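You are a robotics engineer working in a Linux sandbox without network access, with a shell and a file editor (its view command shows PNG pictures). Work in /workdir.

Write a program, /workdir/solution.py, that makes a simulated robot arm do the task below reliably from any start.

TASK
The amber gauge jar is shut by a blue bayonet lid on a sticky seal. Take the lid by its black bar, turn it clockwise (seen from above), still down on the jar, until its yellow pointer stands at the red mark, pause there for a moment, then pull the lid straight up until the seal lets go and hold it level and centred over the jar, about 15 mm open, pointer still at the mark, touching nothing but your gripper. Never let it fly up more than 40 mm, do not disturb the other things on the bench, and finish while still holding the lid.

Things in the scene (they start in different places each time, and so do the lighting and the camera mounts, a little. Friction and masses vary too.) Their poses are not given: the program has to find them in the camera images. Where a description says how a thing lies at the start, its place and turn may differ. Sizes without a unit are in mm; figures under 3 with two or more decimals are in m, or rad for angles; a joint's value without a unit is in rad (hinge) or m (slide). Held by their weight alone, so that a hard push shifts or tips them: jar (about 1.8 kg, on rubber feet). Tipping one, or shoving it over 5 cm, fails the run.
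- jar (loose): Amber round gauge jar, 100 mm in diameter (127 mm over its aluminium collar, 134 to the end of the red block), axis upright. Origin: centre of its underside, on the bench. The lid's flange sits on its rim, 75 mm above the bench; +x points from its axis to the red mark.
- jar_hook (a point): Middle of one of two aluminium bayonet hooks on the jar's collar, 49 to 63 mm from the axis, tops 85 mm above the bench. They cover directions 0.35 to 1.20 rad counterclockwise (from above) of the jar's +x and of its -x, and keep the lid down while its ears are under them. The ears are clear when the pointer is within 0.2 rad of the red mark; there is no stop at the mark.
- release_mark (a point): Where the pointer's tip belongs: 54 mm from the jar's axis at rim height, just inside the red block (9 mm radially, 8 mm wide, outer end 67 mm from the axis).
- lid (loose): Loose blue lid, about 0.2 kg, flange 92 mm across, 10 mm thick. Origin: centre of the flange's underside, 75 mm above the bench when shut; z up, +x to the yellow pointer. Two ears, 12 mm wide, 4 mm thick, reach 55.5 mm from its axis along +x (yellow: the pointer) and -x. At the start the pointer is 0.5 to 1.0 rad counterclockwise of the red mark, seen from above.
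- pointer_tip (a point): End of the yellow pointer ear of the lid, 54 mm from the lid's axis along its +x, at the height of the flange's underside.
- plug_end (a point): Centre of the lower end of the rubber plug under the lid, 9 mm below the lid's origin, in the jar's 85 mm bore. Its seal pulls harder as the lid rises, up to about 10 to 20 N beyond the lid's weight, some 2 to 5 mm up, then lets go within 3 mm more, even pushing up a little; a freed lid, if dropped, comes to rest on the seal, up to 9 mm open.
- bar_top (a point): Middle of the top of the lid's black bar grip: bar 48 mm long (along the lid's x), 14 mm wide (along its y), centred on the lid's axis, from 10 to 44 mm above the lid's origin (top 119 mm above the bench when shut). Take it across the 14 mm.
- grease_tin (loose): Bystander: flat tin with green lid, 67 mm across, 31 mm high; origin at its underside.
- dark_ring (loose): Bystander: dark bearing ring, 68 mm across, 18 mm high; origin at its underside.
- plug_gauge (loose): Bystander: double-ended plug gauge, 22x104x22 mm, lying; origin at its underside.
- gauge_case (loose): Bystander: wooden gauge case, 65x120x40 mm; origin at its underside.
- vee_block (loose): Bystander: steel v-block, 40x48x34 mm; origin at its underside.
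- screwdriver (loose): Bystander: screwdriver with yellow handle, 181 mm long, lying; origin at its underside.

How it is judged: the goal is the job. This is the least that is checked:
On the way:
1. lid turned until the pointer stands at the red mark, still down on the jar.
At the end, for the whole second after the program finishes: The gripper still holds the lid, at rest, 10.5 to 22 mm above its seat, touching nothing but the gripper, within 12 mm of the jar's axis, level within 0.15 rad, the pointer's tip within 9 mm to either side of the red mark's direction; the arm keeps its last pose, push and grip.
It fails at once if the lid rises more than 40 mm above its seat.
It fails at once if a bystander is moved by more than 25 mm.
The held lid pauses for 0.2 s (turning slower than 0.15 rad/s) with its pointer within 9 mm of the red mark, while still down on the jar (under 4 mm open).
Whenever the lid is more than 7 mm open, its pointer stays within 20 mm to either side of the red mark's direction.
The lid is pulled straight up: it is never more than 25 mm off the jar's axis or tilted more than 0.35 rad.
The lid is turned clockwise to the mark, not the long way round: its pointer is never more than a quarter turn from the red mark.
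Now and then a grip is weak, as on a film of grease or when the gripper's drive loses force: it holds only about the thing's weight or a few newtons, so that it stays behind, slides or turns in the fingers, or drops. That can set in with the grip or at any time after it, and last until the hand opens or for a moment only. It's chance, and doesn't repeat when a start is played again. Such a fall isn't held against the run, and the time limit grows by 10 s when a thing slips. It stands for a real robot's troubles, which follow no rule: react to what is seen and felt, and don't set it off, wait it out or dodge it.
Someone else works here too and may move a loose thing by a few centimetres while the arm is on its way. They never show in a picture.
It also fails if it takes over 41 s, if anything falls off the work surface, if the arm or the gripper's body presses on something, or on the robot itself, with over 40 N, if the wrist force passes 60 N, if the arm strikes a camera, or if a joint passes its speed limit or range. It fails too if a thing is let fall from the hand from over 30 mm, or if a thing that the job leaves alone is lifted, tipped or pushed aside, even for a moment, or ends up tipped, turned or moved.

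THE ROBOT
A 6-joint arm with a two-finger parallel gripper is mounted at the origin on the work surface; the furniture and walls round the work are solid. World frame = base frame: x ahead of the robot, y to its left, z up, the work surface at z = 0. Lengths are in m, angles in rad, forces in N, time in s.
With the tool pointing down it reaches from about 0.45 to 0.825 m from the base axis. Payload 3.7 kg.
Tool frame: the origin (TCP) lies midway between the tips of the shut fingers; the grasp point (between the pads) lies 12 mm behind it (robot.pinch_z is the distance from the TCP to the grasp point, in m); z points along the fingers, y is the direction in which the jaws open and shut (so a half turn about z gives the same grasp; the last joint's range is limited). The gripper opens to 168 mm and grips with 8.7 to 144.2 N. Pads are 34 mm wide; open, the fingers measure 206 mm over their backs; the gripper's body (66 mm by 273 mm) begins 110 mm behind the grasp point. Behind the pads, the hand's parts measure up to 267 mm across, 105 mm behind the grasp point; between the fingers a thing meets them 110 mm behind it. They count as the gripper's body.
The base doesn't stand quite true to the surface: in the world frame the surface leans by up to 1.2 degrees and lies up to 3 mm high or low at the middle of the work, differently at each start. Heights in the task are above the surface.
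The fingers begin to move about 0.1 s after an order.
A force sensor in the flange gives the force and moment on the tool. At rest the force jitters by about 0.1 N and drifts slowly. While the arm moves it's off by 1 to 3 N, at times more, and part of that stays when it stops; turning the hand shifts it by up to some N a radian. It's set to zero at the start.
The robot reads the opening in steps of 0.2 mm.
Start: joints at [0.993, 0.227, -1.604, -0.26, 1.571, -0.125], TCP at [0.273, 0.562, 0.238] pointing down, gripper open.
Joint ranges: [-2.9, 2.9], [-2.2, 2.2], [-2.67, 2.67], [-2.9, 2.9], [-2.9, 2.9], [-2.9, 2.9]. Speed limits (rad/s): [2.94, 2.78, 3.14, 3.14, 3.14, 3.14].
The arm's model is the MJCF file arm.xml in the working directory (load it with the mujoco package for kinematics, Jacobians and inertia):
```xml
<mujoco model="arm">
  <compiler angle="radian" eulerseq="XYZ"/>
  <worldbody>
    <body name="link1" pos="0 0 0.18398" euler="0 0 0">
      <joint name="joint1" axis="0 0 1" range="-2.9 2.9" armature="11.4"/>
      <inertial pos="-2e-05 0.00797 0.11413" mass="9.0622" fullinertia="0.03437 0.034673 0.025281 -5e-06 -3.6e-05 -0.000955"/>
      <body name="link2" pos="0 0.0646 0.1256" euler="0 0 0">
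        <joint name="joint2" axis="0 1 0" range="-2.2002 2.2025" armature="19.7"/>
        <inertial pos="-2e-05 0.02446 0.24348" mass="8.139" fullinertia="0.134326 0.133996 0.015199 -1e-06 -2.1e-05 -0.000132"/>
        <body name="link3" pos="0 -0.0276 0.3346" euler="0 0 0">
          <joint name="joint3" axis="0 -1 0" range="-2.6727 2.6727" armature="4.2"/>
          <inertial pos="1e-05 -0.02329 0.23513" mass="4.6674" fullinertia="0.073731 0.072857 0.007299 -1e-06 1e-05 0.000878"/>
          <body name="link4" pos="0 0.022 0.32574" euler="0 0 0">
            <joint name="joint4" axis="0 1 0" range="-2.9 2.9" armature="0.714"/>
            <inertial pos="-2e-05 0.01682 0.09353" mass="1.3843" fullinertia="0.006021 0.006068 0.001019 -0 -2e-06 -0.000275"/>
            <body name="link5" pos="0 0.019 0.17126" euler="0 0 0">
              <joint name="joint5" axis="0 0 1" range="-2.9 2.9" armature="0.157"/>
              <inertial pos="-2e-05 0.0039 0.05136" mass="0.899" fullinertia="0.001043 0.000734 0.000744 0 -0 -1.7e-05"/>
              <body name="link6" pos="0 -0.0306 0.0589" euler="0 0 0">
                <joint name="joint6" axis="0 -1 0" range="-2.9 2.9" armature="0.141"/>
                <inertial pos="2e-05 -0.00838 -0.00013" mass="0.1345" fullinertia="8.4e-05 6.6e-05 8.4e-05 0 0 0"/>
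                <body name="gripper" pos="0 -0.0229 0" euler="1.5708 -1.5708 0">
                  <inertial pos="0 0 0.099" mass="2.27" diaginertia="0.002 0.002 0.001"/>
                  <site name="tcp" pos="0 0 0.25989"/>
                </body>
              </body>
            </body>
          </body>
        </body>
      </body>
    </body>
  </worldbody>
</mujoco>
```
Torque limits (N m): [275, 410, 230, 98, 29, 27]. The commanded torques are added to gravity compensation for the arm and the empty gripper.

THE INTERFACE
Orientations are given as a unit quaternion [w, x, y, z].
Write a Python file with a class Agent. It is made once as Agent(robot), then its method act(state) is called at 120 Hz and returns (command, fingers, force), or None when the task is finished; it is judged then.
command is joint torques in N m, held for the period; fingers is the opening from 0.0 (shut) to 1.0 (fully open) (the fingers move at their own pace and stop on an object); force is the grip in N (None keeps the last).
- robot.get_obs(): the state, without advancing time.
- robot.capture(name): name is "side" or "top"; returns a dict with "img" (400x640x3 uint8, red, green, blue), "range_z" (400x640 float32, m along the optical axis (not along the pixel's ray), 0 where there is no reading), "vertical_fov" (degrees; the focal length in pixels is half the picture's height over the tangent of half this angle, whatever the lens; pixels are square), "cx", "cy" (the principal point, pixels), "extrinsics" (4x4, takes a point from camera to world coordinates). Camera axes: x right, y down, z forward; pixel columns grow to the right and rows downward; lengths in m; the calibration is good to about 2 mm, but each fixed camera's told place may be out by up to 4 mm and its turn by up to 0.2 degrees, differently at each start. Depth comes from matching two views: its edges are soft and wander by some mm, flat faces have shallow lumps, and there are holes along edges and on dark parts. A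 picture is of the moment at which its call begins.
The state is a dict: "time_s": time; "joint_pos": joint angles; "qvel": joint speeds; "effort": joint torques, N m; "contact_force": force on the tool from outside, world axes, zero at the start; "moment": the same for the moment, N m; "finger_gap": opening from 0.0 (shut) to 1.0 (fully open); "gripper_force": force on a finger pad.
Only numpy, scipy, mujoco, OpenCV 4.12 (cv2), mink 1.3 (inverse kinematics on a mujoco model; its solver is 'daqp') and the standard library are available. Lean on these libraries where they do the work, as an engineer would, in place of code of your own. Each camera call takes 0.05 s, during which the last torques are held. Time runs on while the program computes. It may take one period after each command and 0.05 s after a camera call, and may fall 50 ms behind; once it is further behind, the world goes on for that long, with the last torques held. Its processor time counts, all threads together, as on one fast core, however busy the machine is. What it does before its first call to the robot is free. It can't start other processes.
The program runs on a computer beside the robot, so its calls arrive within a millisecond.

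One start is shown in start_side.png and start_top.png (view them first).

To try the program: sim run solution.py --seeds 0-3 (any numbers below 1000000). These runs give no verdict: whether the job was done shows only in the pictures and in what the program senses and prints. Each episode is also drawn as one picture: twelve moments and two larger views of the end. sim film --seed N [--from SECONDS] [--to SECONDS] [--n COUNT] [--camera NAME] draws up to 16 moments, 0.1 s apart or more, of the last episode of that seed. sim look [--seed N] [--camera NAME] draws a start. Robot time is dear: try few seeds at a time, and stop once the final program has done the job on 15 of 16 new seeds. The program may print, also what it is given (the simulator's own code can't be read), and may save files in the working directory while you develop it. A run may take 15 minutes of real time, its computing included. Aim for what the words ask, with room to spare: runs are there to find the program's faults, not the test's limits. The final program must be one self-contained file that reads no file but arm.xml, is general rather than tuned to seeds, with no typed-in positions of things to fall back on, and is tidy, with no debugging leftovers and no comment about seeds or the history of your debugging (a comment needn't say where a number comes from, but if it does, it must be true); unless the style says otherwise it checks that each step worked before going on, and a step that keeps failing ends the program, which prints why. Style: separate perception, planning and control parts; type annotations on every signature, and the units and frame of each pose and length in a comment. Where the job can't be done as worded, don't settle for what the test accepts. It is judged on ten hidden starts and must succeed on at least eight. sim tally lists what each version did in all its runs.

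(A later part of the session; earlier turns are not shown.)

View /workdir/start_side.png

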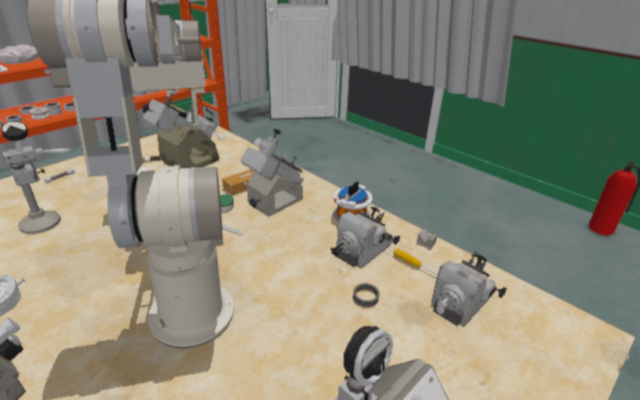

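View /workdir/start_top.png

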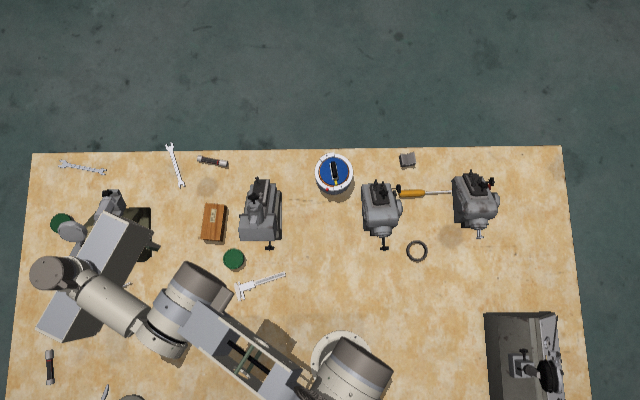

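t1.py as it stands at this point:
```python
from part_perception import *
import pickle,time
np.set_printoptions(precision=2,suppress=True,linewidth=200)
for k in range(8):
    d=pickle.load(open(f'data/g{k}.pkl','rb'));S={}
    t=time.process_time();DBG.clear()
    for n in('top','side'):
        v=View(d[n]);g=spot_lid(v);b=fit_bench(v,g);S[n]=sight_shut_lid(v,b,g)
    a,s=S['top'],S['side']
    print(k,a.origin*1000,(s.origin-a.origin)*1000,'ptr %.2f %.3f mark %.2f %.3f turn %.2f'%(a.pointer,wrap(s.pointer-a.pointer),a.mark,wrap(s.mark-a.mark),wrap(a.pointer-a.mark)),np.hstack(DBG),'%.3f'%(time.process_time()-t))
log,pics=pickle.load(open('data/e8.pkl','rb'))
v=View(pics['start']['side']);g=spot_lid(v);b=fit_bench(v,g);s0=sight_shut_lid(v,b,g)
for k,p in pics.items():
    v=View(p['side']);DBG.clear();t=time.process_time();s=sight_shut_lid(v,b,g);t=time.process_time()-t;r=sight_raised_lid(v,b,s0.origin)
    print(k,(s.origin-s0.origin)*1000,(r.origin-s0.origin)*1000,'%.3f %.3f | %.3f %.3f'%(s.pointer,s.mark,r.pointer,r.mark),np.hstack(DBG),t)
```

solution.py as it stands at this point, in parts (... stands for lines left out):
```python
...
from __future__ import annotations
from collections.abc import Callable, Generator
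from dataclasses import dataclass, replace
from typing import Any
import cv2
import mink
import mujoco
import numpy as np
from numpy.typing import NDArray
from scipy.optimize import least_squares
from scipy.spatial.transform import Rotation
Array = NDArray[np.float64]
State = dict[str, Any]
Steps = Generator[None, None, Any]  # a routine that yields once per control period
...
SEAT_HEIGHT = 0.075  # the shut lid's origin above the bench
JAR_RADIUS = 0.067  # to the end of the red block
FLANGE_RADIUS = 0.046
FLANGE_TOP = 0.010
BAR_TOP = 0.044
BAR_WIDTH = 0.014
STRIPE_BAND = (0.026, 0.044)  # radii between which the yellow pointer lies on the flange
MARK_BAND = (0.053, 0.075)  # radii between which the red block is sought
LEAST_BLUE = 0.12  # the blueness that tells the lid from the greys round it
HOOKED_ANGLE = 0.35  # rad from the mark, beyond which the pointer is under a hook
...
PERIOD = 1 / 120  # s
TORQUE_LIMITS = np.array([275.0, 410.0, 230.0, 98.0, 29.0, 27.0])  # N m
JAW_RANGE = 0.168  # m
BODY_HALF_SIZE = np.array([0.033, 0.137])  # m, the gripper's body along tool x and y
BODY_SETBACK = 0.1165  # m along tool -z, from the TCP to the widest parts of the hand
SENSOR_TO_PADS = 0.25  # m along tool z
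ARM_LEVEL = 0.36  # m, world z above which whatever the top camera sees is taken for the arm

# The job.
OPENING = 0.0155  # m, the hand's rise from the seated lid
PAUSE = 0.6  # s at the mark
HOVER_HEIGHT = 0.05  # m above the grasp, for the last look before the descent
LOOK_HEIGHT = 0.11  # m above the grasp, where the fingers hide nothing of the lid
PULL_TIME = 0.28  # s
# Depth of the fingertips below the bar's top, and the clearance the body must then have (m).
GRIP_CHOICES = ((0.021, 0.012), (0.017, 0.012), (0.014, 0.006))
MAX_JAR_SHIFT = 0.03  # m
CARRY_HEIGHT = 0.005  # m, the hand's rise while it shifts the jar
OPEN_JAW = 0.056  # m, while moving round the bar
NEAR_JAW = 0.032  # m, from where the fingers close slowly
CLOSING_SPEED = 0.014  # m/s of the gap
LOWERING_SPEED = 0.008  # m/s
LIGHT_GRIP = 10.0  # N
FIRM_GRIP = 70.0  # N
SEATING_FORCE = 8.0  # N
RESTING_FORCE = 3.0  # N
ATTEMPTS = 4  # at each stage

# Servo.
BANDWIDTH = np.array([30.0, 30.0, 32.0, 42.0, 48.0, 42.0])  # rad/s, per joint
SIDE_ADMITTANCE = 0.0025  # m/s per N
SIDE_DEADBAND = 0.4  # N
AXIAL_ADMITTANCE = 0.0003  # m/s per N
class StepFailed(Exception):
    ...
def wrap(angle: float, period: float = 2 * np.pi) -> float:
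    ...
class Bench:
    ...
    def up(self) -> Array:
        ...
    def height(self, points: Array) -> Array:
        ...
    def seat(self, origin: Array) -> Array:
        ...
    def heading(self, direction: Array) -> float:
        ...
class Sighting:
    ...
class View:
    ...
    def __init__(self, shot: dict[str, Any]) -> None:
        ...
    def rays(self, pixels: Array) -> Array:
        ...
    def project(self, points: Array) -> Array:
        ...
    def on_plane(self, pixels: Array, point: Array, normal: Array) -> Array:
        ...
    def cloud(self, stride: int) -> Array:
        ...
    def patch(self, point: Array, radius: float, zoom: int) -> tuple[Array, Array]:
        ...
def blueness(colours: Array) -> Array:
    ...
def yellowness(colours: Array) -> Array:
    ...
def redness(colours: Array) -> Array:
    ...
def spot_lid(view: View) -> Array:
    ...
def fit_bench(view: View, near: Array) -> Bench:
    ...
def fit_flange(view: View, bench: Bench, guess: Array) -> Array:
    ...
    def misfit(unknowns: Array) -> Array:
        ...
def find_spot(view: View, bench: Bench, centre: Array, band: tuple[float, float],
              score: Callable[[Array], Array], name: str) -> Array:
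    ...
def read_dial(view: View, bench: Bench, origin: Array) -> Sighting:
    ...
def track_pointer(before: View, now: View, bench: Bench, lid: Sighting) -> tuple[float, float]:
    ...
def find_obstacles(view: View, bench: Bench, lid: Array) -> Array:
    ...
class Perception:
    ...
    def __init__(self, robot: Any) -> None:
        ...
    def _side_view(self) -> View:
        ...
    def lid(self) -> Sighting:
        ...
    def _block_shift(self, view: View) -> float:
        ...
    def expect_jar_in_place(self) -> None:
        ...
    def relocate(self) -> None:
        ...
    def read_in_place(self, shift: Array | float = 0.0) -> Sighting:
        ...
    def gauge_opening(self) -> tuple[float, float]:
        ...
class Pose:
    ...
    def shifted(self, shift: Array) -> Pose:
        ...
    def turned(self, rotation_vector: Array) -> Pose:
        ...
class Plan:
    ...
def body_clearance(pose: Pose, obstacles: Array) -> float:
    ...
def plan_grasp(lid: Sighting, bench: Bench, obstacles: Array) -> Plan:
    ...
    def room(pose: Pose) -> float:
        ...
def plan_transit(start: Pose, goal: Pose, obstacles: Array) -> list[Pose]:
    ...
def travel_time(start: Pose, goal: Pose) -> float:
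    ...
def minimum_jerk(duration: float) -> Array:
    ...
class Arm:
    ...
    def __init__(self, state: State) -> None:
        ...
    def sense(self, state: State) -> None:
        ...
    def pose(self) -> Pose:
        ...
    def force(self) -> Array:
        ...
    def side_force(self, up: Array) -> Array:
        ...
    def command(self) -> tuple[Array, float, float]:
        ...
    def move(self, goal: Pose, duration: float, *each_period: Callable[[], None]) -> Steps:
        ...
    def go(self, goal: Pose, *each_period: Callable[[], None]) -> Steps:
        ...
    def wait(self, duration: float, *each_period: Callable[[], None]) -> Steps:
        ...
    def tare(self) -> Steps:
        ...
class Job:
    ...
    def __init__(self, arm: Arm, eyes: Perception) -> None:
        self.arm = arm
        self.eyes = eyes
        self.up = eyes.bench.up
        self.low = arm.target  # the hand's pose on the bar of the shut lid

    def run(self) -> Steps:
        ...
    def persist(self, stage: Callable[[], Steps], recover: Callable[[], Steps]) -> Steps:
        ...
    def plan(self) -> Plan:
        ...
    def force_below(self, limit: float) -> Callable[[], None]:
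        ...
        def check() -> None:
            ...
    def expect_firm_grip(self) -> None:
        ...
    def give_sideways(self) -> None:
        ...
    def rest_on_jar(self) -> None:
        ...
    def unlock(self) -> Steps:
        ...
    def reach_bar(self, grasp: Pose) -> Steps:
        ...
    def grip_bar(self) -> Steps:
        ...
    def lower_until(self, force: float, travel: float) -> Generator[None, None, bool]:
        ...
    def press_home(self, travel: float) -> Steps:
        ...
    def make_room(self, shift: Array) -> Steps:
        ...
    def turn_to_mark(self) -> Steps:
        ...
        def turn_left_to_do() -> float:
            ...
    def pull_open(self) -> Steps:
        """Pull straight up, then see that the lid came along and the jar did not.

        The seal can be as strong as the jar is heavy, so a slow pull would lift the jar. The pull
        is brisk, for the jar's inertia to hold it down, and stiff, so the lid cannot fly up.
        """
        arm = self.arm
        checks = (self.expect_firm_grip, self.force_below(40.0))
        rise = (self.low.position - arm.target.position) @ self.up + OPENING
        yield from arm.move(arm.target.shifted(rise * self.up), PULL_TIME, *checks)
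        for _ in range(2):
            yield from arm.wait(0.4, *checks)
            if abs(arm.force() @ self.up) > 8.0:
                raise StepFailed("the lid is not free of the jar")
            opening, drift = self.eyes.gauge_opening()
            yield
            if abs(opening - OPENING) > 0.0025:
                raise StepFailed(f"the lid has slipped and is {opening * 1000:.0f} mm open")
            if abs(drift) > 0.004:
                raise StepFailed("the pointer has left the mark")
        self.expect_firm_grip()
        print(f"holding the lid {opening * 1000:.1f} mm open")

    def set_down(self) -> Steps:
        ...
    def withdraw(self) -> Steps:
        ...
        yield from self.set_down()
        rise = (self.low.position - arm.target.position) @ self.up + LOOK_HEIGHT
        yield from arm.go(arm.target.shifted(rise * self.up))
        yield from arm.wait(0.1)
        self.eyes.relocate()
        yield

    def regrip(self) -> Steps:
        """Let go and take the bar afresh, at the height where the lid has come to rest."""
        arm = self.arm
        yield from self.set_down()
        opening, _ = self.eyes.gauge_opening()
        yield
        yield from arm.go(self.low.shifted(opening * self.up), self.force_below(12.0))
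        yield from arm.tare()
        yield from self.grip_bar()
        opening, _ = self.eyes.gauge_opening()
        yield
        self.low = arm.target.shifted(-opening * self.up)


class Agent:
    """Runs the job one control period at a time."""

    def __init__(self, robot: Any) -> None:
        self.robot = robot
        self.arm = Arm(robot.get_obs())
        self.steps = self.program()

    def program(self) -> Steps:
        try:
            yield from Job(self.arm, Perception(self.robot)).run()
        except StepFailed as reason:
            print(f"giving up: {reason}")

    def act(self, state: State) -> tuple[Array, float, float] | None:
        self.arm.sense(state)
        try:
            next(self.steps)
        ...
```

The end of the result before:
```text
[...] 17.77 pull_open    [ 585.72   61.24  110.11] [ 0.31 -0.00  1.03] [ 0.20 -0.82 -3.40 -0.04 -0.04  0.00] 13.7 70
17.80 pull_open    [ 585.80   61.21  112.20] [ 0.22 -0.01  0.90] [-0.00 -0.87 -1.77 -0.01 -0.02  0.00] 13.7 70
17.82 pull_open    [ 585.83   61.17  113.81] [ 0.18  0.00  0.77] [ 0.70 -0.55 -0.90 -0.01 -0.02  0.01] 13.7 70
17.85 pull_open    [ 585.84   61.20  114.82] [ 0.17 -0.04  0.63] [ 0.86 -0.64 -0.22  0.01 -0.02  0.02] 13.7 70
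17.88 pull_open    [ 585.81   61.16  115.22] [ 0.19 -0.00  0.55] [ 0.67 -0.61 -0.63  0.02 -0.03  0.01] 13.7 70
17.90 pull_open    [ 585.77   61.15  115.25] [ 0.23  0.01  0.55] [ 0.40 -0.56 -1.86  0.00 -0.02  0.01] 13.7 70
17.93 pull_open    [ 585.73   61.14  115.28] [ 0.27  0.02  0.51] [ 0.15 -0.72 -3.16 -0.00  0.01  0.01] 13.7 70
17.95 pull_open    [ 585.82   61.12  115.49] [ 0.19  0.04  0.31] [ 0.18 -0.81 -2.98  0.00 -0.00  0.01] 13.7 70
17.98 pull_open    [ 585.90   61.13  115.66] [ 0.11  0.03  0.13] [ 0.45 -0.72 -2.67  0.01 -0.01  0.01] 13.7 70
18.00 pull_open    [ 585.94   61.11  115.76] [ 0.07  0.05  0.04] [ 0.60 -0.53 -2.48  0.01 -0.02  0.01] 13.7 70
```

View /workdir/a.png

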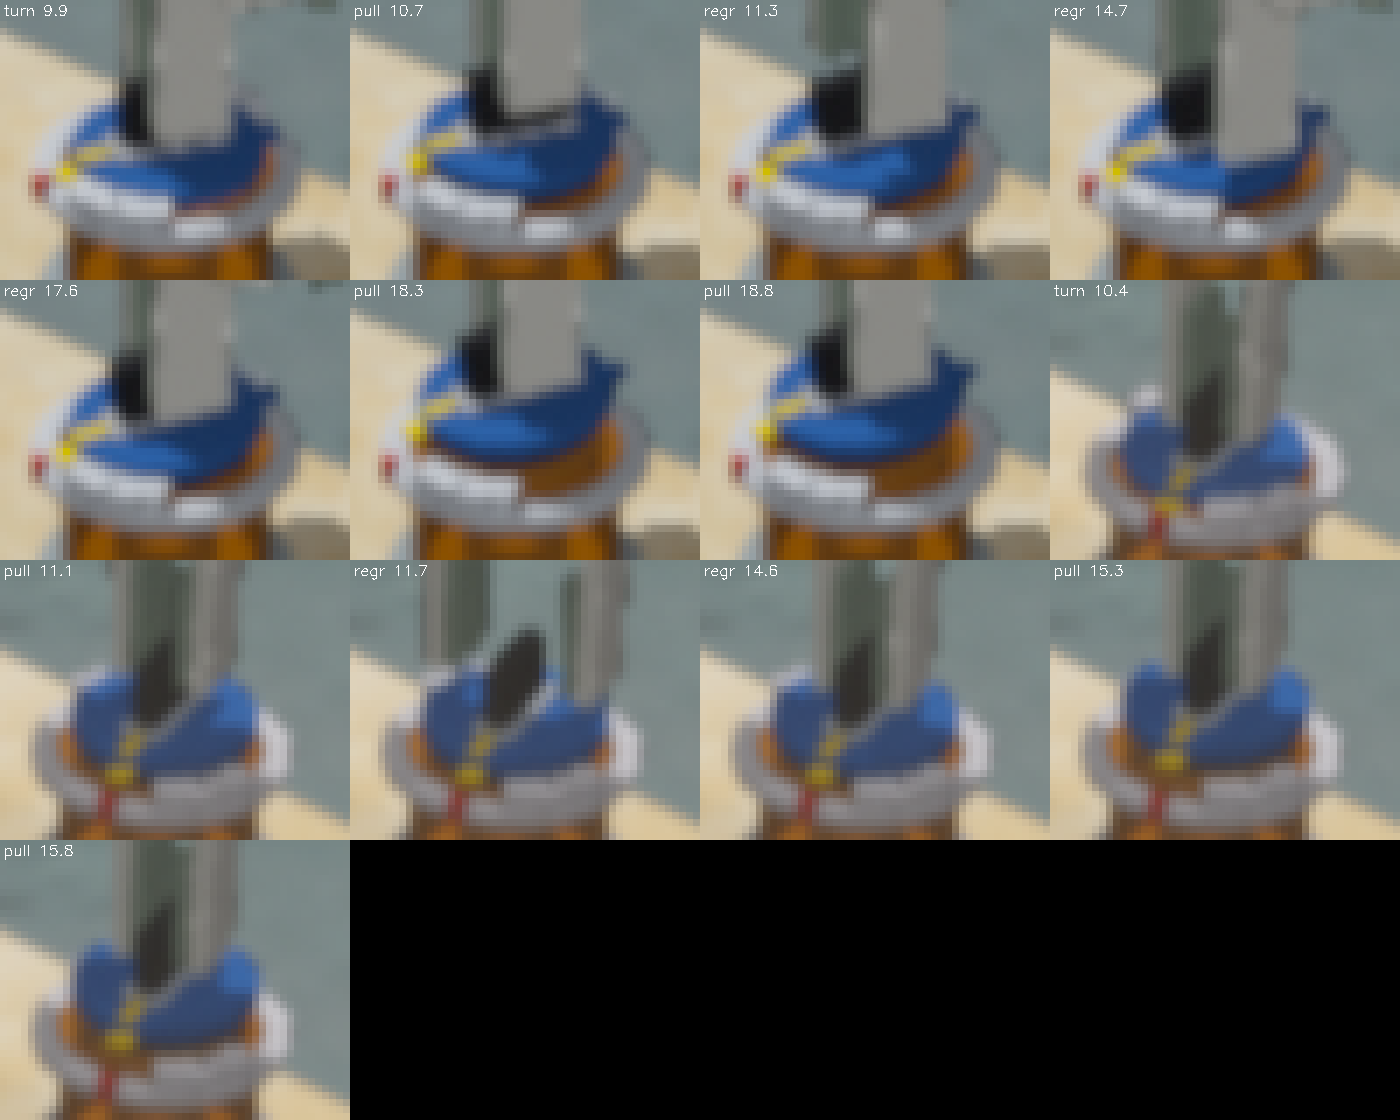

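```bash
cd /workdir; python - <<'E'
s=open('solution.py').read()
def rep(a,b):
    global s
    assert s.count(a)==1,a
    s=s.replace(a,b)
def cut(a,b,new):
    global s
    i=s.index(a);j=s.index(b,i) if b else len(s)
    s=s[:i]+new+s[j:]
cut('    def regrip','class Agent','''    def regrip(self) -> Steps:
        """Let go, press the lid home with the shut fingertips and take the bar afresh.

        A lid that has slipped may rest askew on its seal, and a new grip would keep that tilt.
        """
        arm, guard = self.arm, self.force_below(12.0)
        above_bar = self.low.shifted(ABOVE_RAISED_BAR * self.up)
        yield from self.set_down()
        yield from arm.go(above_bar, guard)
        arm.jaw_target = 0.0
        yield from arm.wait(0.4)
        pressed = yield from self.lower_until(RESEATING_FORCE, ABOVE_RAISED_BAR - 0.005)
        yield from arm.go(arm.target.shifted(0.005 * self.up))
        arm.jaw_target = OPEN_JAW
        yield from arm.wait(0.5)
        opening, _ = self.eyes.gauge_opening()
        yield
        if not pressed or abs(opening) > 0.002:
            raise StepFailed("the lid did not go back on its seat")
        yield from arm.move(self.low, 0.7, guard)
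        yield from arm.tare()
        yield from self.grip_bar()
        yield from self.press_home(0.003)
        yield from self.turn_to_mark()


''')
rep('''        rise = (self.low.position - arm.target.position) @ self.up + OPENING
        yield from arm.move(arm.target.shifted(rise * self.up), PULL_TIME, *checks)
''','''        yield from arm.move(self.low.shifted(OPENING * self.up), PULL_TIME, *checks)
''')
rep("LOOK_HEIGHT = 0.11","ABOVE_RAISED_BAR = 0.037  # m above the grasp, clear of the bar of a lid that rests on its seal\nLOOK_HEIGHT = 0.11")
rep("RESTING_FORCE = 3.0  # N\n","RESEATING_FORCE = 25.0  # N, to push the plug back through its seal\nRESTING_FORCE = 3.0  # N\n")
open('solution.py','w').write(s)
E
(cat solution.py dev_base.py inj.py; echo "FAKE_MOVE=[0,0,0];T0=.5;T1=9") > devB.py; sim run devB.py --seeds 2,44
```

```text
seed 2: ran (40.48 s, 0.06 s of it while the program computed)
  peaks (forces smoothed over 0.04 s; joint_speed as a share of its limit): {'wrist_N': 25.95, 'joint_speed': 0.41}
  printed:
      plan [586.7  66.6  77.8] mark -0.49 turn -0.51 depth 21 [59, 84, 98] [0. 0. 0.]
      plan [586.7  66.6  77.8] mark -0.49 turn -0.51 depth 21 [59, 84, 98] [0. 0. 0.]
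    unlock, attempt 1: no firm grip on the bar (gap 13.9 mm, 7 N)
      plan [586.7  66.6  77.8] mark -0.49 turn -0.50 depth 21 [60, 85, 98] [0. 0. 0.]
      read ptr-mark -0.017 mark -0.485
      gauge -0.2 0.4
    pull_open, attempt 1: the lid has slipped and is -0 mm open
      gauge -0.2 -0.4
    pull_open, attempt 2: the fingers slide down the bar
      gauge -0.2 0.4
      read ptr-mark 0.002 mark -0.487
      gauge 16.0 0.6
      gauge 16.0 -0.2
    holding the lid 16.0 mm open
    TOP CHECK ptr-mark -0.005 [588.69092135  64.0773691   77.99914372] [530.5253133   94.31622926  78.19099969]
    data/r179024_2214.pkl
    go@0.0 s1.4 z-3/2 | reach_bar@2.5 s0.3 z-3/3 | grip_bar@5.4 s3.3 z-1/1 | withdraw@7.6 s0.5 z-3/2 | reach_bar@8.9 s0.1 z-2/3 | grip_bar@11.4 s3.4 z-0/3 | press_home@13.6 s2.2 z0/8 | turn_to_mark@13.6 s3.0 z0/11 | pull_open@16.0 s1.3 z-7/3 | regrip@16.7 s4.8 z-3/27 | pull_open@33.9 s4.3 z-18/2 | set_down@35.1 s2.1 z-5/4 | go@36.5 s1.3 z-4/2 | wait@38.9 s0.2 z-1/0 | x@39.1 s0.0 z-1/0
seed 44: ran (26.72 s, 0.05 s of it while the program computed)
  peaks (forces smoothed over 0.04 s; joint_speed as a share of its limit): {'wrist_N': 25.63, 'joint_speed': 0.43}
  printed:
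      plan [488.8  89.9  72.4] mark 0.56 turn -0.66 depth 14 [43, 10, 6] [0. 0. 0.]
      plan [488.8  89.9  72.4] mark 0.56 turn -0.66 depth 14 [43, 10, 6] [0. 0. 0.]
      read ptr-mark 0.003 mark 0.568
      gauge 8.3 -0.2
    pull_open, attempt 1: the lid has slipped and is 8 mm open
      gauge -0.1 -0.3
      read ptr-mark 0.005 mark 0.568
      gauge 15.8 -0.1
      gauge 15.8 -0.1
    holding the lid 15.8 mm open
    TOP CHECK ptr-mark -0.004 [487.51760309  87.60192458  73.87800453] [433.09897177  53.67742967  73.76584098]
    data/r178359_2215.pkl
    go@0.0 s1.3 z-3/3 | reach_bar@2.4 s0.4 z-3/4 | grip_bar@5.2 s3.4 z-1/4 | press_home@7.4 s0.7 z0/5 | turn_to_mark@7.4 s2.8 z-1/12 | pull_open@10.0 s4.6 z-13/2 | regrip@10.7 s4.8 z-3/28 | pull_open@20.2 s2.7 z-19/1 | set_down@21.4 s1.5 z-3/3 | go@22.8 s1.2 z-3/3 | wait@25.1 s0.1 z-0/0 | x@25.3 s0.0 z0/0
seed 2 drawn, picture: /workdir/pics/film_30_2.png
seed 44 drawn, picture: /workdir/pics/film_30_44.png
2 run
```

```bash
cd /workdir; python - <<'E'
s=open('solution.py').read()
def rep(a,b):
    global s
    assert s.count(a)==1,a
    s=s.replace(a,b)
def cut(a,b,new):
    global s
    i=s.index(a);j=s.index(b,i) if b else len(s)
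    s=s[:i]+new+s[j:]
cut('    def regrip','class Agent','''    def reseat(self) -> Steps:
        """Press the lid flat and home with the shut fingertips on top of its bar.

        A lid that has slipped may rest askew on its seal, and a new grip would keep that tilt.
        """
        arm, guard = self.arm, self.force_below(12.0)
        yield from arm.go(self.low.shifted(ABOVE_RAISED_BAR * self.up), guard)
        arm.jaw_target = 0.0
        yield from arm.wait(0.4)
        pressed = yield from self.lower_until(RESEATING_FORCE, ABOVE_RAISED_BAR - 0.005)
        yield from arm.go(arm.target.shifted(0.005 * self.up))
        arm.jaw_target = OPEN_JAW
        yield from arm.wait(0.5)
        opening, _ = self.eyes.gauge_opening()
        yield
        if not pressed or abs(opening) > 0.002:
            raise StepFailed("the lid did not go back on its seat")
        self.seated = True

    def regrip(self) -> Steps:
        """Let go, shut the lid again if it has been pulled, and take it afresh at the mark."""
        yield from self.set_down()
        if not self.seated:
            yield from self.reseat()
        yield from self.arm.move(self.low, 0.7, self.force_below(12.0))
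        yield from self.arm.tare()
        yield from self.grip_bar()
        yield from self.press_home(0.003)
        yield from self.turn_to_mark()


''')
rep("        yield from arm.move(self.low.shifted(OPENING","        self.seated = False\n        yield from arm.move(self.low.shifted(OPENING")
rep("on the bar of the shut lid\n","on the bar of the shut lid\n        self.seated = True  # whether the lid is known to be down on the jar\n")
rep("(0.014, 0.006)","(0.014, 0.008)")
rep("ATTEMPTS = 4","ATTEMPTS = 5")
open('solution.py','w').write(s)
E
cat > t6.py <<'E'
import pickle,glob,numpy as np,time,collections
from solution import *
class R:
    def __init__(s,p): s.p=list(p)
    def capture(s,n): return s.p.pop(0)
rng=np.random.default_rng(0);C=collections.Counter();T=0
for k in range(8):
    d=pickle.load(open(f'data/g{k}.pkl','rb'));P=Perception(R([d['top'],d['side']]))
    for i in range(250):
        o=P.bench.seat(np.array([rng.uniform(.48,.63),rng.uniform(0,.11),0]));m=np.pi+rng.uniform(-.57,.57)
        t=time.process_time()
        try:
            p=plan_grasp(Sighting(o,m+rng.uniform(.5,1),m,o),P.bench,P.obstacles)
            C['shift %d'%round(np.linalg.norm(p.jar_shift)*1e3) if p.jar_shift.any() else 'plain']+=1
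        except StepFailed as e: C[str(e)]+=1
        T=max(T,time.process_time()-t)
print(C,T)
E
python t6.py; cat solution.py
```

```text
Counter({'plain': 1778, 'shift 10': 61, "the gripper's body does not fit between the jar and its neighbour": 48, 'shift 15': 45, 'shift 20': 37, 'shift 25': 15, 'shift 30': 9, 'there is no room to turn the hand': 7}) 0.016570666999999872
"""Turn a jar's bayonet lid to its red mark, pull it off the seal and hold it 15 mm open.

Units are m, rad, N and s. Points, directions and poses are in the world (robot base)
frame unless a comment says otherwise. A "heading" is an angle about the bench's normal,
counterclockwise from world +x.
"""
from __future__ import annotations

from collections.abc import Callable, Generator
from dataclasses import dataclass, replace
from typing import Any

import cv2
import mink
import mujoco
import numpy as np
from numpy.typing import NDArray
from scipy.optimize import least_squares
from scipy.spatial.transform import Rotation

Array = NDArray[np.float64]
State = dict[str, Any]
Steps = Generator[None, None, Any]  # a routine that yields once per control period

# Jar and lid (m). Heights are above the lid's origin, the centre of its flange's underside.
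SEAT_HEIGHT = 0.075  # the shut lid's origin above the bench
JAR_RADIUS = 0.067  # to the end of the red block
FLANGE_RADIUS = 0.046
FLANGE_TOP = 0.010
BAR_TOP = 0.044
BAR_WIDTH = 0.014
STRIPE_BAND = (0.026, 0.044)  # radii between which the yellow pointer lies on the flange
MARK_BAND = (0.053, 0.075)  # radii between which the red block is sought
LEAST_BLUE = 0.12  # the blueness that tells the lid from the greys round it
HOOKED_ANGLE = 0.35  # rad from the mark, beyond which the pointer is under a hook

# Robot.
PERIOD = 1 / 120  # s
TORQUE_LIMITS = np.array([275.0, 410.0, 230.0, 98.0, 29.0, 27.0])  # N m
JAW_RANGE = 0.168  # m
BODY_HALF_SIZE = np.array([0.033, 0.137])  # m, the gripper's body along tool x and y
BODY_SETBACK = 0.1165  # m along tool -z, from the TCP to the widest parts of the hand
SENSOR_TO_PADS = 0.25  # m along tool z
ARM_LEVEL = 0.36  # m, world z above which whatever the top camera sees is taken for the arm

# The job.
OPENING = 0.0155  # m, the hand's rise from the seated lid
PAUSE = 0.6  # s at the mark
HOVER_HEIGHT = 0.05  # m above the grasp, for the last look before the descent
ABOVE_RAISED_BAR = 0.037  # m above the grasp, clear of the bar of a lid that rests on its seal
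LOOK_HEIGHT = 0.11  # m above the grasp, where the fingers hide nothing of the lid
PULL_TIME = 0.28  # s
# Depth of the fingertips below the bar's top, and the clearance the body must then have (m).
GRIP_CHOICES = ((0.021, 0.012), (0.017, 0.012), (0.014, 0.008))
MAX_JAR_SHIFT = 0.03  # m
CARRY_HEIGHT = 0.005  # m, the hand's rise while it shifts the jar
OPEN_JAW = 0.056  # m, while moving round the bar
NEAR_JAW = 0.032  # m, from where the fingers close slowly
CLOSING_SPEED = 0.014  # m/s of the gap
LOWERING_SPEED = 0.008  # m/s
LIGHT_GRIP = 10.0  # N
FIRM_GRIP = 70.0  # N
SEATING_FORCE = 8.0  # N
RESEATING_FORCE = 25.0  # N, to push the plug back through its seal
RESTING_FORCE = 3.0  # N
ATTEMPTS = 5  # at each stage

# Servo.
BANDWIDTH = np.array([30.0, 30.0, 32.0, 42.0, 48.0, 42.0])  # rad/s, per joint
SIDE_ADMITTANCE = 0.0025  # m/s per N
SIDE_DEADBAND = 0.4  # N
AXIAL_ADMITTANCE = 0.0003  # m/s per N


class StepFailed(Exception):
    """A step's check did not pass; the message says why."""


def wrap(angle: float, period: float = 2 * np.pi) -> float:
    """The angle (rad) brought within half a period of zero."""
    return float((angle + period / 2) % period - period / 2)


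# ------------------------------------------------------------------------- perception


@dataclass(frozen=True)
class Bench:
    """The work surface as one camera sees it."""

    point: Array  # m, a point on the surface
    axes: Array  # 3x3, bench to world: x close to world x, z the surface's normal

    @property
    def up(self) -> Array:
        """The surface's unit normal."""
        return self.axes[:, 2]

    def height(self, points: Array) -> Array:
        """Heights (m) of points above the surface."""
        return (points - self.point) @ self.up

    def seat(self, origin: Array) -> Array:
        """Where a lid's origin (m) would be if the lid were straight down on the jar."""
        return origin + (SEAT_HEIGHT - self.height(origin)) * self.up

    def heading(self, direction: Array) -> float:
        """The heading (rad) of a direction."""
        x, y, _ = direction @ self.axes
        return float(np.arctan2(y, x))


@dataclass(frozen=True)
class Sighting:
    """The lid and the mark as one camera sees them."""

    origin: Array  # m, the lid's origin
    pointer: float  # rad, heading of the yellow pointer
    mark: float  # rad, heading of the red block from the jar's axis
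    block: Array  # m, the red block, at the height of the jar's rim


class View:
    """One picture with its depth and calibration."""

    def __init__(self, shot: dict[str, Any]) -> None:
        self.image = shot["img"]
        self.depth = shot["range_z"]  # m along the optical axis, 0 where unknown
        self.focal = self.image.shape[0] / 2 / np.tan(np.radians(shot["vertical_fov"]) / 2)  # px
        self.centre = np.array([shot["cx"], shot["cy"]])  # px
        self.axes = shot["extrinsics"][:3, :3]  # camera to world
        self.eye = shot["extrinsics"][:3, 3]  # m

    def rays(self, pixels: Array) -> Array:
        """World directions, of unit depth, through pixels (column, row)."""
        return (pixels - self.centre) / self.focal @ self.axes[:, :2].T + self.axes[:, 2]

    def project(self, points: Array) -> Array:
        """Pixels (column, row) of points (m)."""
        local = (points - self.eye) @ self.axes
        return self.centre + self.focal * local[..., :2] / local[..., 2:]

    def on_plane(self, pixels: Array, point: Array, normal: Array) -> Array:
        """Where the pixels' rays meet the plane through a point (m)."""
        rays = self.rays(pixels)
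        return self.eye + rays * ((point - self.eye) @ normal / (rays @ normal))[..., None]

    def cloud(self, stride: int) -> Array:
        """Points (m) of every stride-th pixel, as rows x columns x 3; NaN without depth."""
        rows, columns = np.mgrid[: self.depth.shape[0] : stride, : self.depth.shape[1] : stride]
        depth = self.depth[::stride, ::stride]
        depth = np.where(depth > 0, depth, np.nan)
        return self.eye + self.rays(np.dstack([columns, rows])) * depth[..., None]

    def patch(self, point: Array, radius: float, zoom: int) -> tuple[Array, Array]:
        """Colours and pixel coordinates of an enlarged square within radius (m) of a point."""
        half = radius * self.focal / ((point - self.eye) @ self.axes[:, 2])
        steps = np.arange(-half, half, 1 / zoom)
        pixels = np.dstack(np.meshgrid(steps, steps)) + self.project(point)
        colours = cv2.remap(self.image.astype(np.float32), pixels.astype(np.float32), None, cv2.INTER_LINEAR)
        return colours, pixels


def blueness(colours: Array) -> Array:
    """How blue RGB colours are, whether lit or in shadow: about zero for greys."""
    red, green, blue = np.moveaxis(colours.astype(np.float32), -1, 0)
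    return (2 * blue - red - green) / (2 * blue + red + green + 20)


def yellowness(colours: Array) -> Array:
    """Positive for the pointer's yellow; not for blue, grey or amber."""
    red, green, blue = np.moveaxis(colours, -1, 0)
    return green - blue - 2 * np.maximum(red - 1.1 * green, 0)


def redness(colours: Array) -> Array:
    """Positive for the mark's red; not for blue, grey or amber."""
    red, green, blue = np.moveaxis(colours, -1, 0)
    return red - green - 1.5 * np.abs(green - blue)


def spot_lid(view: View) -> Array:
    """Rough origin (m) of the lid: the largest blue patch at about the jar's height."""
    rows, columns = np.nonzero((blueness(view.image) > LEAST_BLUE) & (view.depth > 0))
    points = view.eye + view.rays(np.column_stack([columns, rows])) * view.depth[rows, columns, None]
    level = np.abs(points[:, 2] - SEAT_HEIGHT - FLANGE_TOP) < 0.03
    mask = np.zeros(view.depth.shape, np.uint8)
    mask[rows[level], columns[level]] = 1
    _, labels = cv2.connectedComponents(cv2.dilate(mask, np.ones((7, 7), np.uint8)))
    labels = labels[rows[level], columns[level]]
    if np.bincount(labels, minlength=1).max() < 60:
        raise StepFailed("the blue lid is not in sight")
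    return points[level][labels == np.bincount(labels).argmax()].mean(axis=0) - [0, 0, FLANGE_TOP]


def fit_bench(view: View, near: Array) -> Bench:
    """The plane of the work surface round a point (m)."""
    points = view.cloud(4).reshape(-1, 3)
    points = points[(np.abs(points[:, 2]) < 0.03) & (np.linalg.norm(points - near, axis=1) < 0.45)]
    if len(points) < 300:
        raise StepFailed("the bench is not in sight")
    terms = np.column_stack([points[:, :2] - near[:2], np.ones(len(points))])
    flat = np.ones(len(points), bool)
    for tolerance in (0.010, 0.006, 0.004, 0.004, 0.004):
        plane = np.linalg.lstsq(terms[flat], points[flat, 2], rcond=None)[0]
        flat = np.abs(terms @ plane - points[:, 2]) < tolerance
    lean = Rotation.from_rotvec([plane[1], -plane[0], 0])
    return Bench(np.array([near[0], near[1], plane[2]]), lean.as_matrix())


def fit_flange(view: View, bench: Bench, guess: Array) -> Array:
    """The origin (m) of a shut lid, near a guess (m), that best explains its blue outline.

    The outline is compared by how far it extends in each direction of the picture, so the
    notches that the bar and the pointer cut into it hardly matter.
    """
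    guess = bench.seat(guess)
    along = bench.axes[:, :2].T
    colours, pixels = view.patch(guess, 0.11, 3)
    tint = blueness(colours)
    core = cv2.erode((tint > LEAST_BLUE).astype(np.uint8), np.ones((5, 5), np.uint8))
    if core.sum() < 200:
        raise StepFailed("the blue lid is not in sight")
    blue = (tint > 0.45 * np.median(tint[core > 0])) & (cv2.dilate(core, np.ones((11, 11), np.uint8)) > 0)
    angles = np.linspace(0, 2 * np.pi, 48, endpoint=False)
    circle = np.column_stack([np.cos(angles), np.sin(angles)])
    seen = (pixels[blue] @ circle.T).max(axis=0)
    ring = FLANGE_RADIUS * circle @ along
    rims = np.vstack([ring, ring + FLANGE_TOP * bench.up])

    def misfit(unknowns: Array) -> Array:
        """Extent errors (px) for a shift (mm) along the bench and an edge blur (px)."""
        outline = view.project(guess + unknowns[:2] @ along / 1000 + rims)
        return (outline @ circle.T).max(axis=0) + unknowns[2] - seen

    rough = least_squares(misfit, np.zeros(3), method="lm")
    fit = least_squares(misfit, rough.x, loss="cauchy", f_scale=0.4, xtol=1e-3, ftol=1e-4)
    if np.median(np.abs(fit.fun)) > 1.0 or abs(fit.x[2]) > 2.5:
        raise StepFailed("the blue patch does not have the lid's outline")
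    return guess + fit.x[:2] @ along / 1000


def find_spot(view: View, bench: Bench, centre: Array, band: tuple[float, float],
              score: Callable[[Array], Array], name: str) -> Array:
    """The middle (m) of a coloured spot that lies level with a centre (m), within a band of radii (m)."""
    colours, pixels = view.patch(centre, 0.08, 2)
    points = view.on_plane(pixels, centre, bench.up)
    radii = np.linalg.norm(points - centre, axis=-1)
    strength = np.where((radii > band[0]) & (radii < band[1]), score(colours), 0)
    peak = np.unravel_index(strength.argmax(), strength.shape)
    if strength[peak] < 15:
        raise StepFailed(f"the {name} is not in sight")
    close = np.linalg.norm(points - points[peak], axis=-1) < 0.02
    weights = np.maximum(strength - 0.3 * strength[peak], 0) * close
    return np.tensordot(weights, points, 2) / weights.sum()


def read_dial(view: View, bench: Bench, origin: Array) -> Sighting:
    """The pointer and the mark, given the shut lid's origin (m)."""
    stripe = find_spot(view, bench, origin + FLANGE_TOP * bench.up, STRIPE_BAND, yellowness, "yellow pointer")
    block = find_spot(view, bench, origin, MARK_BAND, redness, "red mark")
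    return Sighting(origin, bench.heading(stripe - origin), bench.heading(block - origin), block)


def track_pointer(before: View, now: View, bench: Bench, lid: Sighting) -> tuple[float, float]:
    """How far (m) the pointer has moved up, and across the view, since a sighting of the shut lid.

    It matches the patch of the flange round the pointer, which the hooks do not hide.
    """
    zoom = 4
    lid_axes = bench.axes @ Rotation.from_euler("z", lid.mark).as_matrix()
    corners = np.array([[0.020, -0.016], [0.043, -0.016], [0.043, 0.016], [0.020, 0.016]])  # m, lid frame
    corners = lid.origin + FLANGE_TOP * bench.up + corners @ lid_axes[:, :2].T
    middle = corners.mean(axis=0)
    template, template_pixels = before.patch(middle, 0.024, zoom)
    search, search_pixels = now.patch(middle + 0.01 * bench.up, 0.046, zoom)
    mask = np.zeros(template.shape[:2], np.uint8)
    cv2.fillConvexPoly(mask, np.round((before.project(corners) - template_pixels[0, 0]) * zoom).astype(np.int32), 1)
    match = np.nan_to_num(cv2.matchTemplate(search, template, cv2.TM_CCOEFF_NORMED, mask=mask), posinf=0, neginf=0)
    if match.max() < 0.7:
        raise StepFailed("the pointer is no longer seen as it stood at the mark")
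    moved = search_pixels[np.unravel_index(match.argmax(), match.shape)] - template_pixels[0, 0]  # px
    across = np.cross(middle - before.eye, bench.up)
    steps = 0.01 * np.array([bench.up, across / np.linalg.norm(across)])  # m
    rise, drift = 0.01 * np.linalg.solve((before.project(middle + steps) - before.project(middle)).T, moved)
    return float(rise), float(drift)


def find_obstacles(view: View, bench: Bench, lid: Array) -> Array:
    """Points (m) of the things on the bench, leaving out the arm and the jar under a lid's origin (m)."""
    points = view.cloud(2)
    arm = cv2.dilate((points[..., 2] > ARM_LEVEL).astype(np.uint8), np.ones((15, 15), np.uint8))
    points = points[(bench.height(points) > 0.015) & (arm == 0)]
    return points[np.linalg.norm((points - lid)[:, :2], axis=1) > JAR_RADIUS + 0.02]


class Perception:
    """Keeps track of the lid.

    The first survey uses both cameras. Later the arm hides the jar from above, so the side
    camera works alone, corrected by how far it differed from the joint result.
    """

    def __init__(self, robot: Any) -> None:
        self.robot = robot
        top = View(robot.capture("top"))
        guess = spot_lid(top)
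        top_bench = fit_bench(top, guess)
        above = read_dial(top, top_bench, fit_flange(top, top_bench, guess))
        obstacles = find_obstacles(top, top_bench, above.origin)

        side = self._side_view()
        guess = spot_lid(side)
        self.side_bench = fit_bench(side, guess)
        self.seen = read_dial(side, self.side_bench, fit_flange(side, self.side_bench, guess))
        self.reference = side  # the picture in which the shut lid was last measured

        self.offset = (above.origin - self.seen.origin) / 2  # m, added to what the side camera sees
< truncated lines 320-480 >
...      self.integral = np.zeros(6)  # rad/s^2
        self.wrench = np.zeros(6)  # N and N m on the tool, smoothed
        self.zero = np.zeros(6)  # the wrench with nothing touched
        self.sense(state)
        self.target = self.pose()
        self.jaw_target = JAW_RANGE  # m
        self.grip_force = LIGHT_GRIP  # N

    def sense(self, state: State) -> None:
        """Take in the robot's state."""
        self.data.qpos[:] = state["joint_pos"]
        self.data.qvel[:] = state["qvel"]
        mujoco.mj_forward(self.model, self.data)
        self.wrench += 0.3 * (np.concatenate([state["contact_force"], state["moment"]]) - self.wrench)
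        self.jaw = state["finger_gap"] * JAW_RANGE  # m
        self.pad_force = state["gripper_force"]  # N

    def pose(self) -> Pose:
        """The tool's measured pose."""
        site = self.data.site("tcp")
        return Pose(site.xpos.copy(), Rotation.from_matrix(site.xmat.reshape(3, 3)))

    def force(self) -> Array:
        """The force (N) on the tool."""
        return (self.wrench - self.zero)[:3]

    def side_force(self, up: Array) -> Array:
        """The sideways force (N) at the pads of the upright hand.

        It comes from the moment, whose zero shifts far less than the force's as the hand turns.
        """
        return np.cross(up, (self.wrench - self.zero)[3:]) / SENSOR_TO_PADS

    def command(self) -> tuple[Array, float, float]:
        """Joint torques (N m), finger opening (0 to 1) and grip (N) for the next period."""
        rotation = mink.SO3.from_matrix(self.target.rotation.as_matrix())
        self.task.set_target(mink.SE3.from_rotation_and_translation(rotation, self.target.position))
        error = self.reference.q - self.data.qpos
        speed = mink.solve_ik(self.reference, [self.task], PERIOD, "daqp", damping=1e-8, limits=self.limits)
        self.reference.integrate_inplace(speed, PERIOD)
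        feedforward = np.clip((speed - self.speed) / PERIOD, -8.0, 8.0)
        self.speed = speed
        self.integral = np.clip(self.integral + 6.0 * BANDWIDTH**2 * error * PERIOD, -20.0, 20.0)
        feedback = BANDWIDTH**2 * error + 1.6 * BANDWIDTH * (speed - self.data.qvel) + self.integral
        torque = np.zeros(6)
        mujoco.mj_mulM(self.model, self.data, torque, feedforward + feedback)
        torque = np.clip(torque + self.data.qfrc_bias, -TORQUE_LIMITS, TORQUE_LIMITS)
        return torque, self.jaw_target / JAW_RANGE, self.grip_force

    def move(self, goal: Pose, duration: float, *each_period: Callable[[], None]) -> Steps:
        """Move the target smoothly to a goal in a duration (s). The calls may nudge it, or raise."""
        shift = goal.position - self.target.position
        turn = (goal.rotation * self.target.rotation.inv()).as_rotvec()
        for share in minimum_jerk(duration):
            self.target = self.target.shifted(share * shift).turned(share * turn)
            for call in each_period:
                call()
            yield

    def go(self, goal: Pose, *each_period: Callable[[], None]) -> Steps:
        """A move at the pace for free space."""
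        yield from self.move(goal, travel_time(self.target, goal), *each_period)

    def wait(self, duration: float, *each_period: Callable[[], None]) -> Steps:
        """Stay for a duration (s)."""
        yield from self.move(self.target, duration, *each_period)

    def tare(self) -> Steps:
        """Come to rest and take the wrench there as zero."""
        yield from self.wait(0.15)
        readings = []
        for _ in self.wait(0.15):
            readings.append(self.wrench.copy())
            yield
        self.zero = np.mean(readings, axis=0)


class Job:
    """The steps of the task, each with its check."""

    def __init__(self, arm: Arm, eyes: Perception) -> None:
        self.arm = arm
        self.eyes = eyes
        self.up = eyes.bench.up
        self.low = arm.target  # the hand's pose on the bar of the shut lid
        self.seated = True  # whether the lid is known to be down on the jar

    def run(self) -> Steps:
        """Do the task in two stages, letting go and trying a stage again when it fails."""
        self.arm.jaw_target = OPEN_JAW
        for pose in plan_transit(self.arm.target, self.plan().grasp, self.eyes.obstacles):
            yield from self.arm.go(pose, self.force_below(25.0))
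        yield from self.persist(self.unlock, self.withdraw)
        yield from self.persist(self.pull_open, self.regrip)

    def persist(self, stage: Callable[[], Steps], recover: Callable[[], Steps]) -> Steps:
        """Try a stage until it works, recovering before each further attempt."""
        for attempt in range(ATTEMPTS):
            try:
                if attempt:
                    yield from recover()
                yield from stage()
                return
            except StepFailed as reason:
                print(f"{stage.__name__}, attempt {attempt + 1}: {reason}")
        yield from self.set_down()
        raise StepFailed(f"{stage.__name__} failed {ATTEMPTS} times")

    def plan(self) -> Plan:
        """The plan for the lid as last seen."""
        return plan_grasp(self.eyes.lid, self.eyes.bench, self.eyes.obstacles)

    # Checks and reflexes, called once per period.

    def force_below(self, limit: float) -> Callable[[], None]:
        """A check that the force on the tool stays under a limit (N)."""
        def check() -> None:
            if np.linalg.norm(self.arm.force()) > limit:
                raise StepFailed(f"the hand met more than {limit:.0f} N")
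        return check

    def expect_firm_grip(self) -> None:
        """The fingers must be squeezing the bar flat across its width."""
        if abs(self.arm.jaw - BAR_WIDTH) > 0.0012 or self.arm.pad_force < FIRM_GRIP / 2:
            raise StepFailed(f"no firm grip on the bar (gap {self.arm.jaw * 1000:.1f} mm, "
                             f"{self.arm.pad_force:.0f} N)")

    def give_sideways(self) -> None:
        """Yield along the bench, so that the jar guides the hand instead of being pushed."""
        force = self.arm.side_force(self.up)
        size = np.linalg.norm(force)
        if size > SIDE_DEADBAND:
            speed = min(SIDE_ADMITTANCE * (size - SIDE_DEADBAND), 0.02)
            self.arm.target = self.arm.target.shifted(force / size * speed * PERIOD)

    def rest_on_jar(self) -> None:
        """Yield along the jar's axis, keeping the lid lightly pressed down."""
        speed = np.clip(AXIAL_ADMITTANCE * (self.arm.force() @ self.up - RESTING_FORCE), -0.005, 0.005)
        self.arm.target = self.arm.target.shifted(speed * PERIOD * self.up)

    # Steps.

    def unlock(self) -> Steps:
        """Take the bar and bring the pointer to the mark."""
        plan = self.plan()
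        yield from self.reach_bar(plan.grasp)
        yield from self.grip_bar()
        yield from self.press_home(0.003)
        if plan.jar_shift.any():
            yield from self.make_room(plan.jar_shift)
        yield from self.turn_to_mark()

    def reach_bar(self, grasp: Pose) -> Steps:
        """Bring the open fingers round the bar, seeing before and after that the jar is still there."""
        arm = self.arm
        self.low = grasp
        yield from arm.go(grasp.shifted(HOVER_HEIGHT * self.up), self.force_below(25.0))
        yield from arm.tare()
        self.eyes.expect_jar_in_place()
        yield
        yield from arm.move(grasp, 1.2, self.force_below(10.0))
        yield from arm.tare()
        self.eyes.expect_jar_in_place()
        yield

    def grip_bar(self) -> Steps:
        """Close slowly, letting the bar centre the hand, then squeeze."""
        arm = self.arm
        arm.jaw_target = NEAR_JAW
        yield from arm.wait(0.2, self.give_sideways)
        while arm.jaw_target > BAR_WIDTH - 0.004:
            arm.jaw_target -= CLOSING_SPEED * PERIOD
            self.give_sideways()
            yield
        arm.jaw_target, arm.grip_force = 0.0, FIRM_GRIP
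        yield from arm.wait(0.4, self.give_sideways, self.rest_on_jar)
        self.expect_firm_grip()

    def lower_until(self, force: float, travel: float) -> Generator[None, None, bool]:
        """Move down until the jar pushes back with a force (N); False if not within a travel (m)."""
        for _ in range(round(travel / LOWERING_SPEED / PERIOD)):
            if self.arm.force() @ self.up > force:
                return True
            self.arm.target = self.arm.target.shifted(-LOWERING_SPEED * PERIOD * self.up)
            self.give_sideways()
            yield
        return False

    def press_home(self, travel: float) -> Steps:
        """Press down, by no more than a travel (m), until the lid and the jar are felt to be seated."""
        if not (yield from self.lower_until(SEATING_FORCE, travel)):
            raise StepFailed("the fingers slide down the bar")
        self.low = self.arm.target

    def make_room(self, shift: Array) -> Steps:
        """Carry the jar by its still hooked lid, just off the bench, along a short vector (m)."""
        arm, before = self.arm, self.eyes.lid
        checks = (self.expect_firm_grip, self.force_below(35.0))
        if wrap(before.pointer - before.mark) < HOOKED_ANGLE:
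            raise StepFailed("the jar must be moved, but its lid is no longer hooked")
        print(f"moving the jar {np.linalg.norm(shift) * 1000:.0f} mm to give the hand room to turn")
        yield from arm.move(arm.target.shifted(CARRY_HEIGHT * self.up), 0.6, *checks)
        if arm.force() @ self.up > -10.0:
            raise StepFailed("the jar did not come up with the lid")
        yield from arm.move(arm.target.shifted(shift), 0.9, *checks)
        yield from self.press_home(CARRY_HEIGHT + 0.003)
        yield from arm.wait(0.3, self.give_sideways, self.rest_on_jar)
        after = self.eyes.read_in_place(shift)
        yield
        if np.linalg.norm(after.block - before.block - shift) > 0.006:
            raise StepFailed("the jar did not follow the hand")

    def turn_to_mark(self) -> Steps:
        """Turn the seated lid until its pointer stands at the mark, and pause there."""
        arm = self.arm
        reflexes = (self.expect_firm_grip, self.force_below(22.0), self.give_sideways, self.rest_on_jar)

        def turn_left_to_do() -> float:
            """The angle (rad) to the mark from the bar, which the grip lines up with tool x."""
            return wrap(self.eyes.lid.mark - self.eyes.bench.heading(arm.target.rotation.apply([1, 0, 0])), np.pi)

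        for _ in range(3):
            turn = turn_left_to_do()
            yield from arm.move(arm.target.turned(turn * self.up), 0.3 + 2.0 * np.sqrt(abs(turn)), *reflexes)
            yield from arm.wait(PAUSE, *reflexes)
            self.low = arm.target
            lid = self.eyes.read_in_place()
            yield
            if abs(wrap(lid.mark - lid.pointer - turn_left_to_do())) > 0.2:
                raise StepFailed("the lid did not turn with the hand")
            if abs(turn_left_to_do()) < 0.05:
                return
        raise StepFailed("the jar turns with the lid")

    def pull_open(self) -> Steps:
        """Pull straight up, then see that the lid came along and the jar did not.

        The seal can be as strong as the jar is heavy, so a slow pull would lift the jar. The pull
        is brisk, for the jar's inertia to hold it down, and stiff, so the lid cannot fly up.
        """
        arm = self.arm
        checks = (self.expect_firm_grip, self.force_below(40.0))
        self.seated = False
        yield from arm.move(self.low.shifted(OPENING * self.up), PULL_TIME, *checks)
        for _ in range(2):
            yield from arm.wait(0.4, *checks)
            if abs(arm.force() @ self.up) > 8.0:
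                raise StepFailed("the lid is not free of the jar")
            opening, drift = self.eyes.gauge_opening()
            yield
            if abs(opening - OPENING) > 0.0025:
                raise StepFailed(f"the lid has slipped and is {opening * 1000:.0f} mm open")
            if abs(drift) > 0.004:
                raise StepFailed("the pointer has left the mark")
        self.expect_firm_grip()
        print(f"holding the lid {opening * 1000:.1f} mm open")

    def set_down(self) -> Steps:
        """Lower the lid, if it is held, until something bears it, and open the fingers."""
        arm = self.arm
        if arm.jaw_target < BAR_WIDTH:
            yield from self.lower_until(RESTING_FORCE, (arm.target.position - self.low.position) @ self.up)
        arm.jaw_target, arm.grip_force = OPEN_JAW, LIGHT_GRIP
        yield from arm.wait(0.4)

    def withdraw(self) -> Steps:
        """Let go, rise out of the side camera's way and find the lid again."""
        arm = self.arm
        yield from self.set_down()
        rise = (self.low.position - arm.target.position) @ self.up + LOOK_HEIGHT
        yield from arm.go(arm.target.shifted(rise * self.up))
        yield from arm.wait(0.1)
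        self.eyes.relocate()
        yield

    def reseat(self) -> Steps:
        """Press the lid flat and home with the shut fingertips on top of its bar.

        A lid that has slipped may rest askew on its seal, and a new grip would keep that tilt.
        """
        arm, guard = self.arm, self.force_below(12.0)
        yield from arm.go(self.low.shifted(ABOVE_RAISED_BAR * self.up), guard)
        arm.jaw_target = 0.0
        yield from arm.wait(0.4)
        pressed = yield from self.lower_until(RESEATING_FORCE, ABOVE_RAISED_BAR - 0.005)
        yield from arm.go(arm.target.shifted(0.005 * self.up))
        arm.jaw_target = OPEN_JAW
        yield from arm.wait(0.5)
        opening, _ = self.eyes.gauge_opening()
        yield
        if not pressed or abs(opening) > 0.002:
            raise StepFailed("the lid did not go back on its seat")
        self.seated = True

    def regrip(self) -> Steps:
        """Let go, shut the lid again if it has been pulled, and take it afresh at the mark."""
        yield from self.set_down()
        if not self.seated:
            yield from self.reseat()
        yield from self.arm.move(self.low, 0.7, self.force_below(12.0))
        yield from self.arm.tare()
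        yield from self.grip_bar()
        yield from self.press_home(0.003)
        yield from self.turn_to_mark()


class Agent:
    """Runs the job one control period at a time."""

    def __init__(self, robot: Any) -> None:
        self.robot = robot
        self.arm = Arm(robot.get_obs())
        self.steps = self.program()

    def program(self) -> Steps:
        try:
            yield from Job(self.arm, Perception(self.robot)).run()
        except StepFailed as reason:
            print(f"giving up: {reason}")

    def act(self, state: State) -> tuple[Array, float, float] | None:
        self.arm.sense(state)
        try:
            next(self.steps)
        except StopIteration:
            return None
        return self.arm.command()
```

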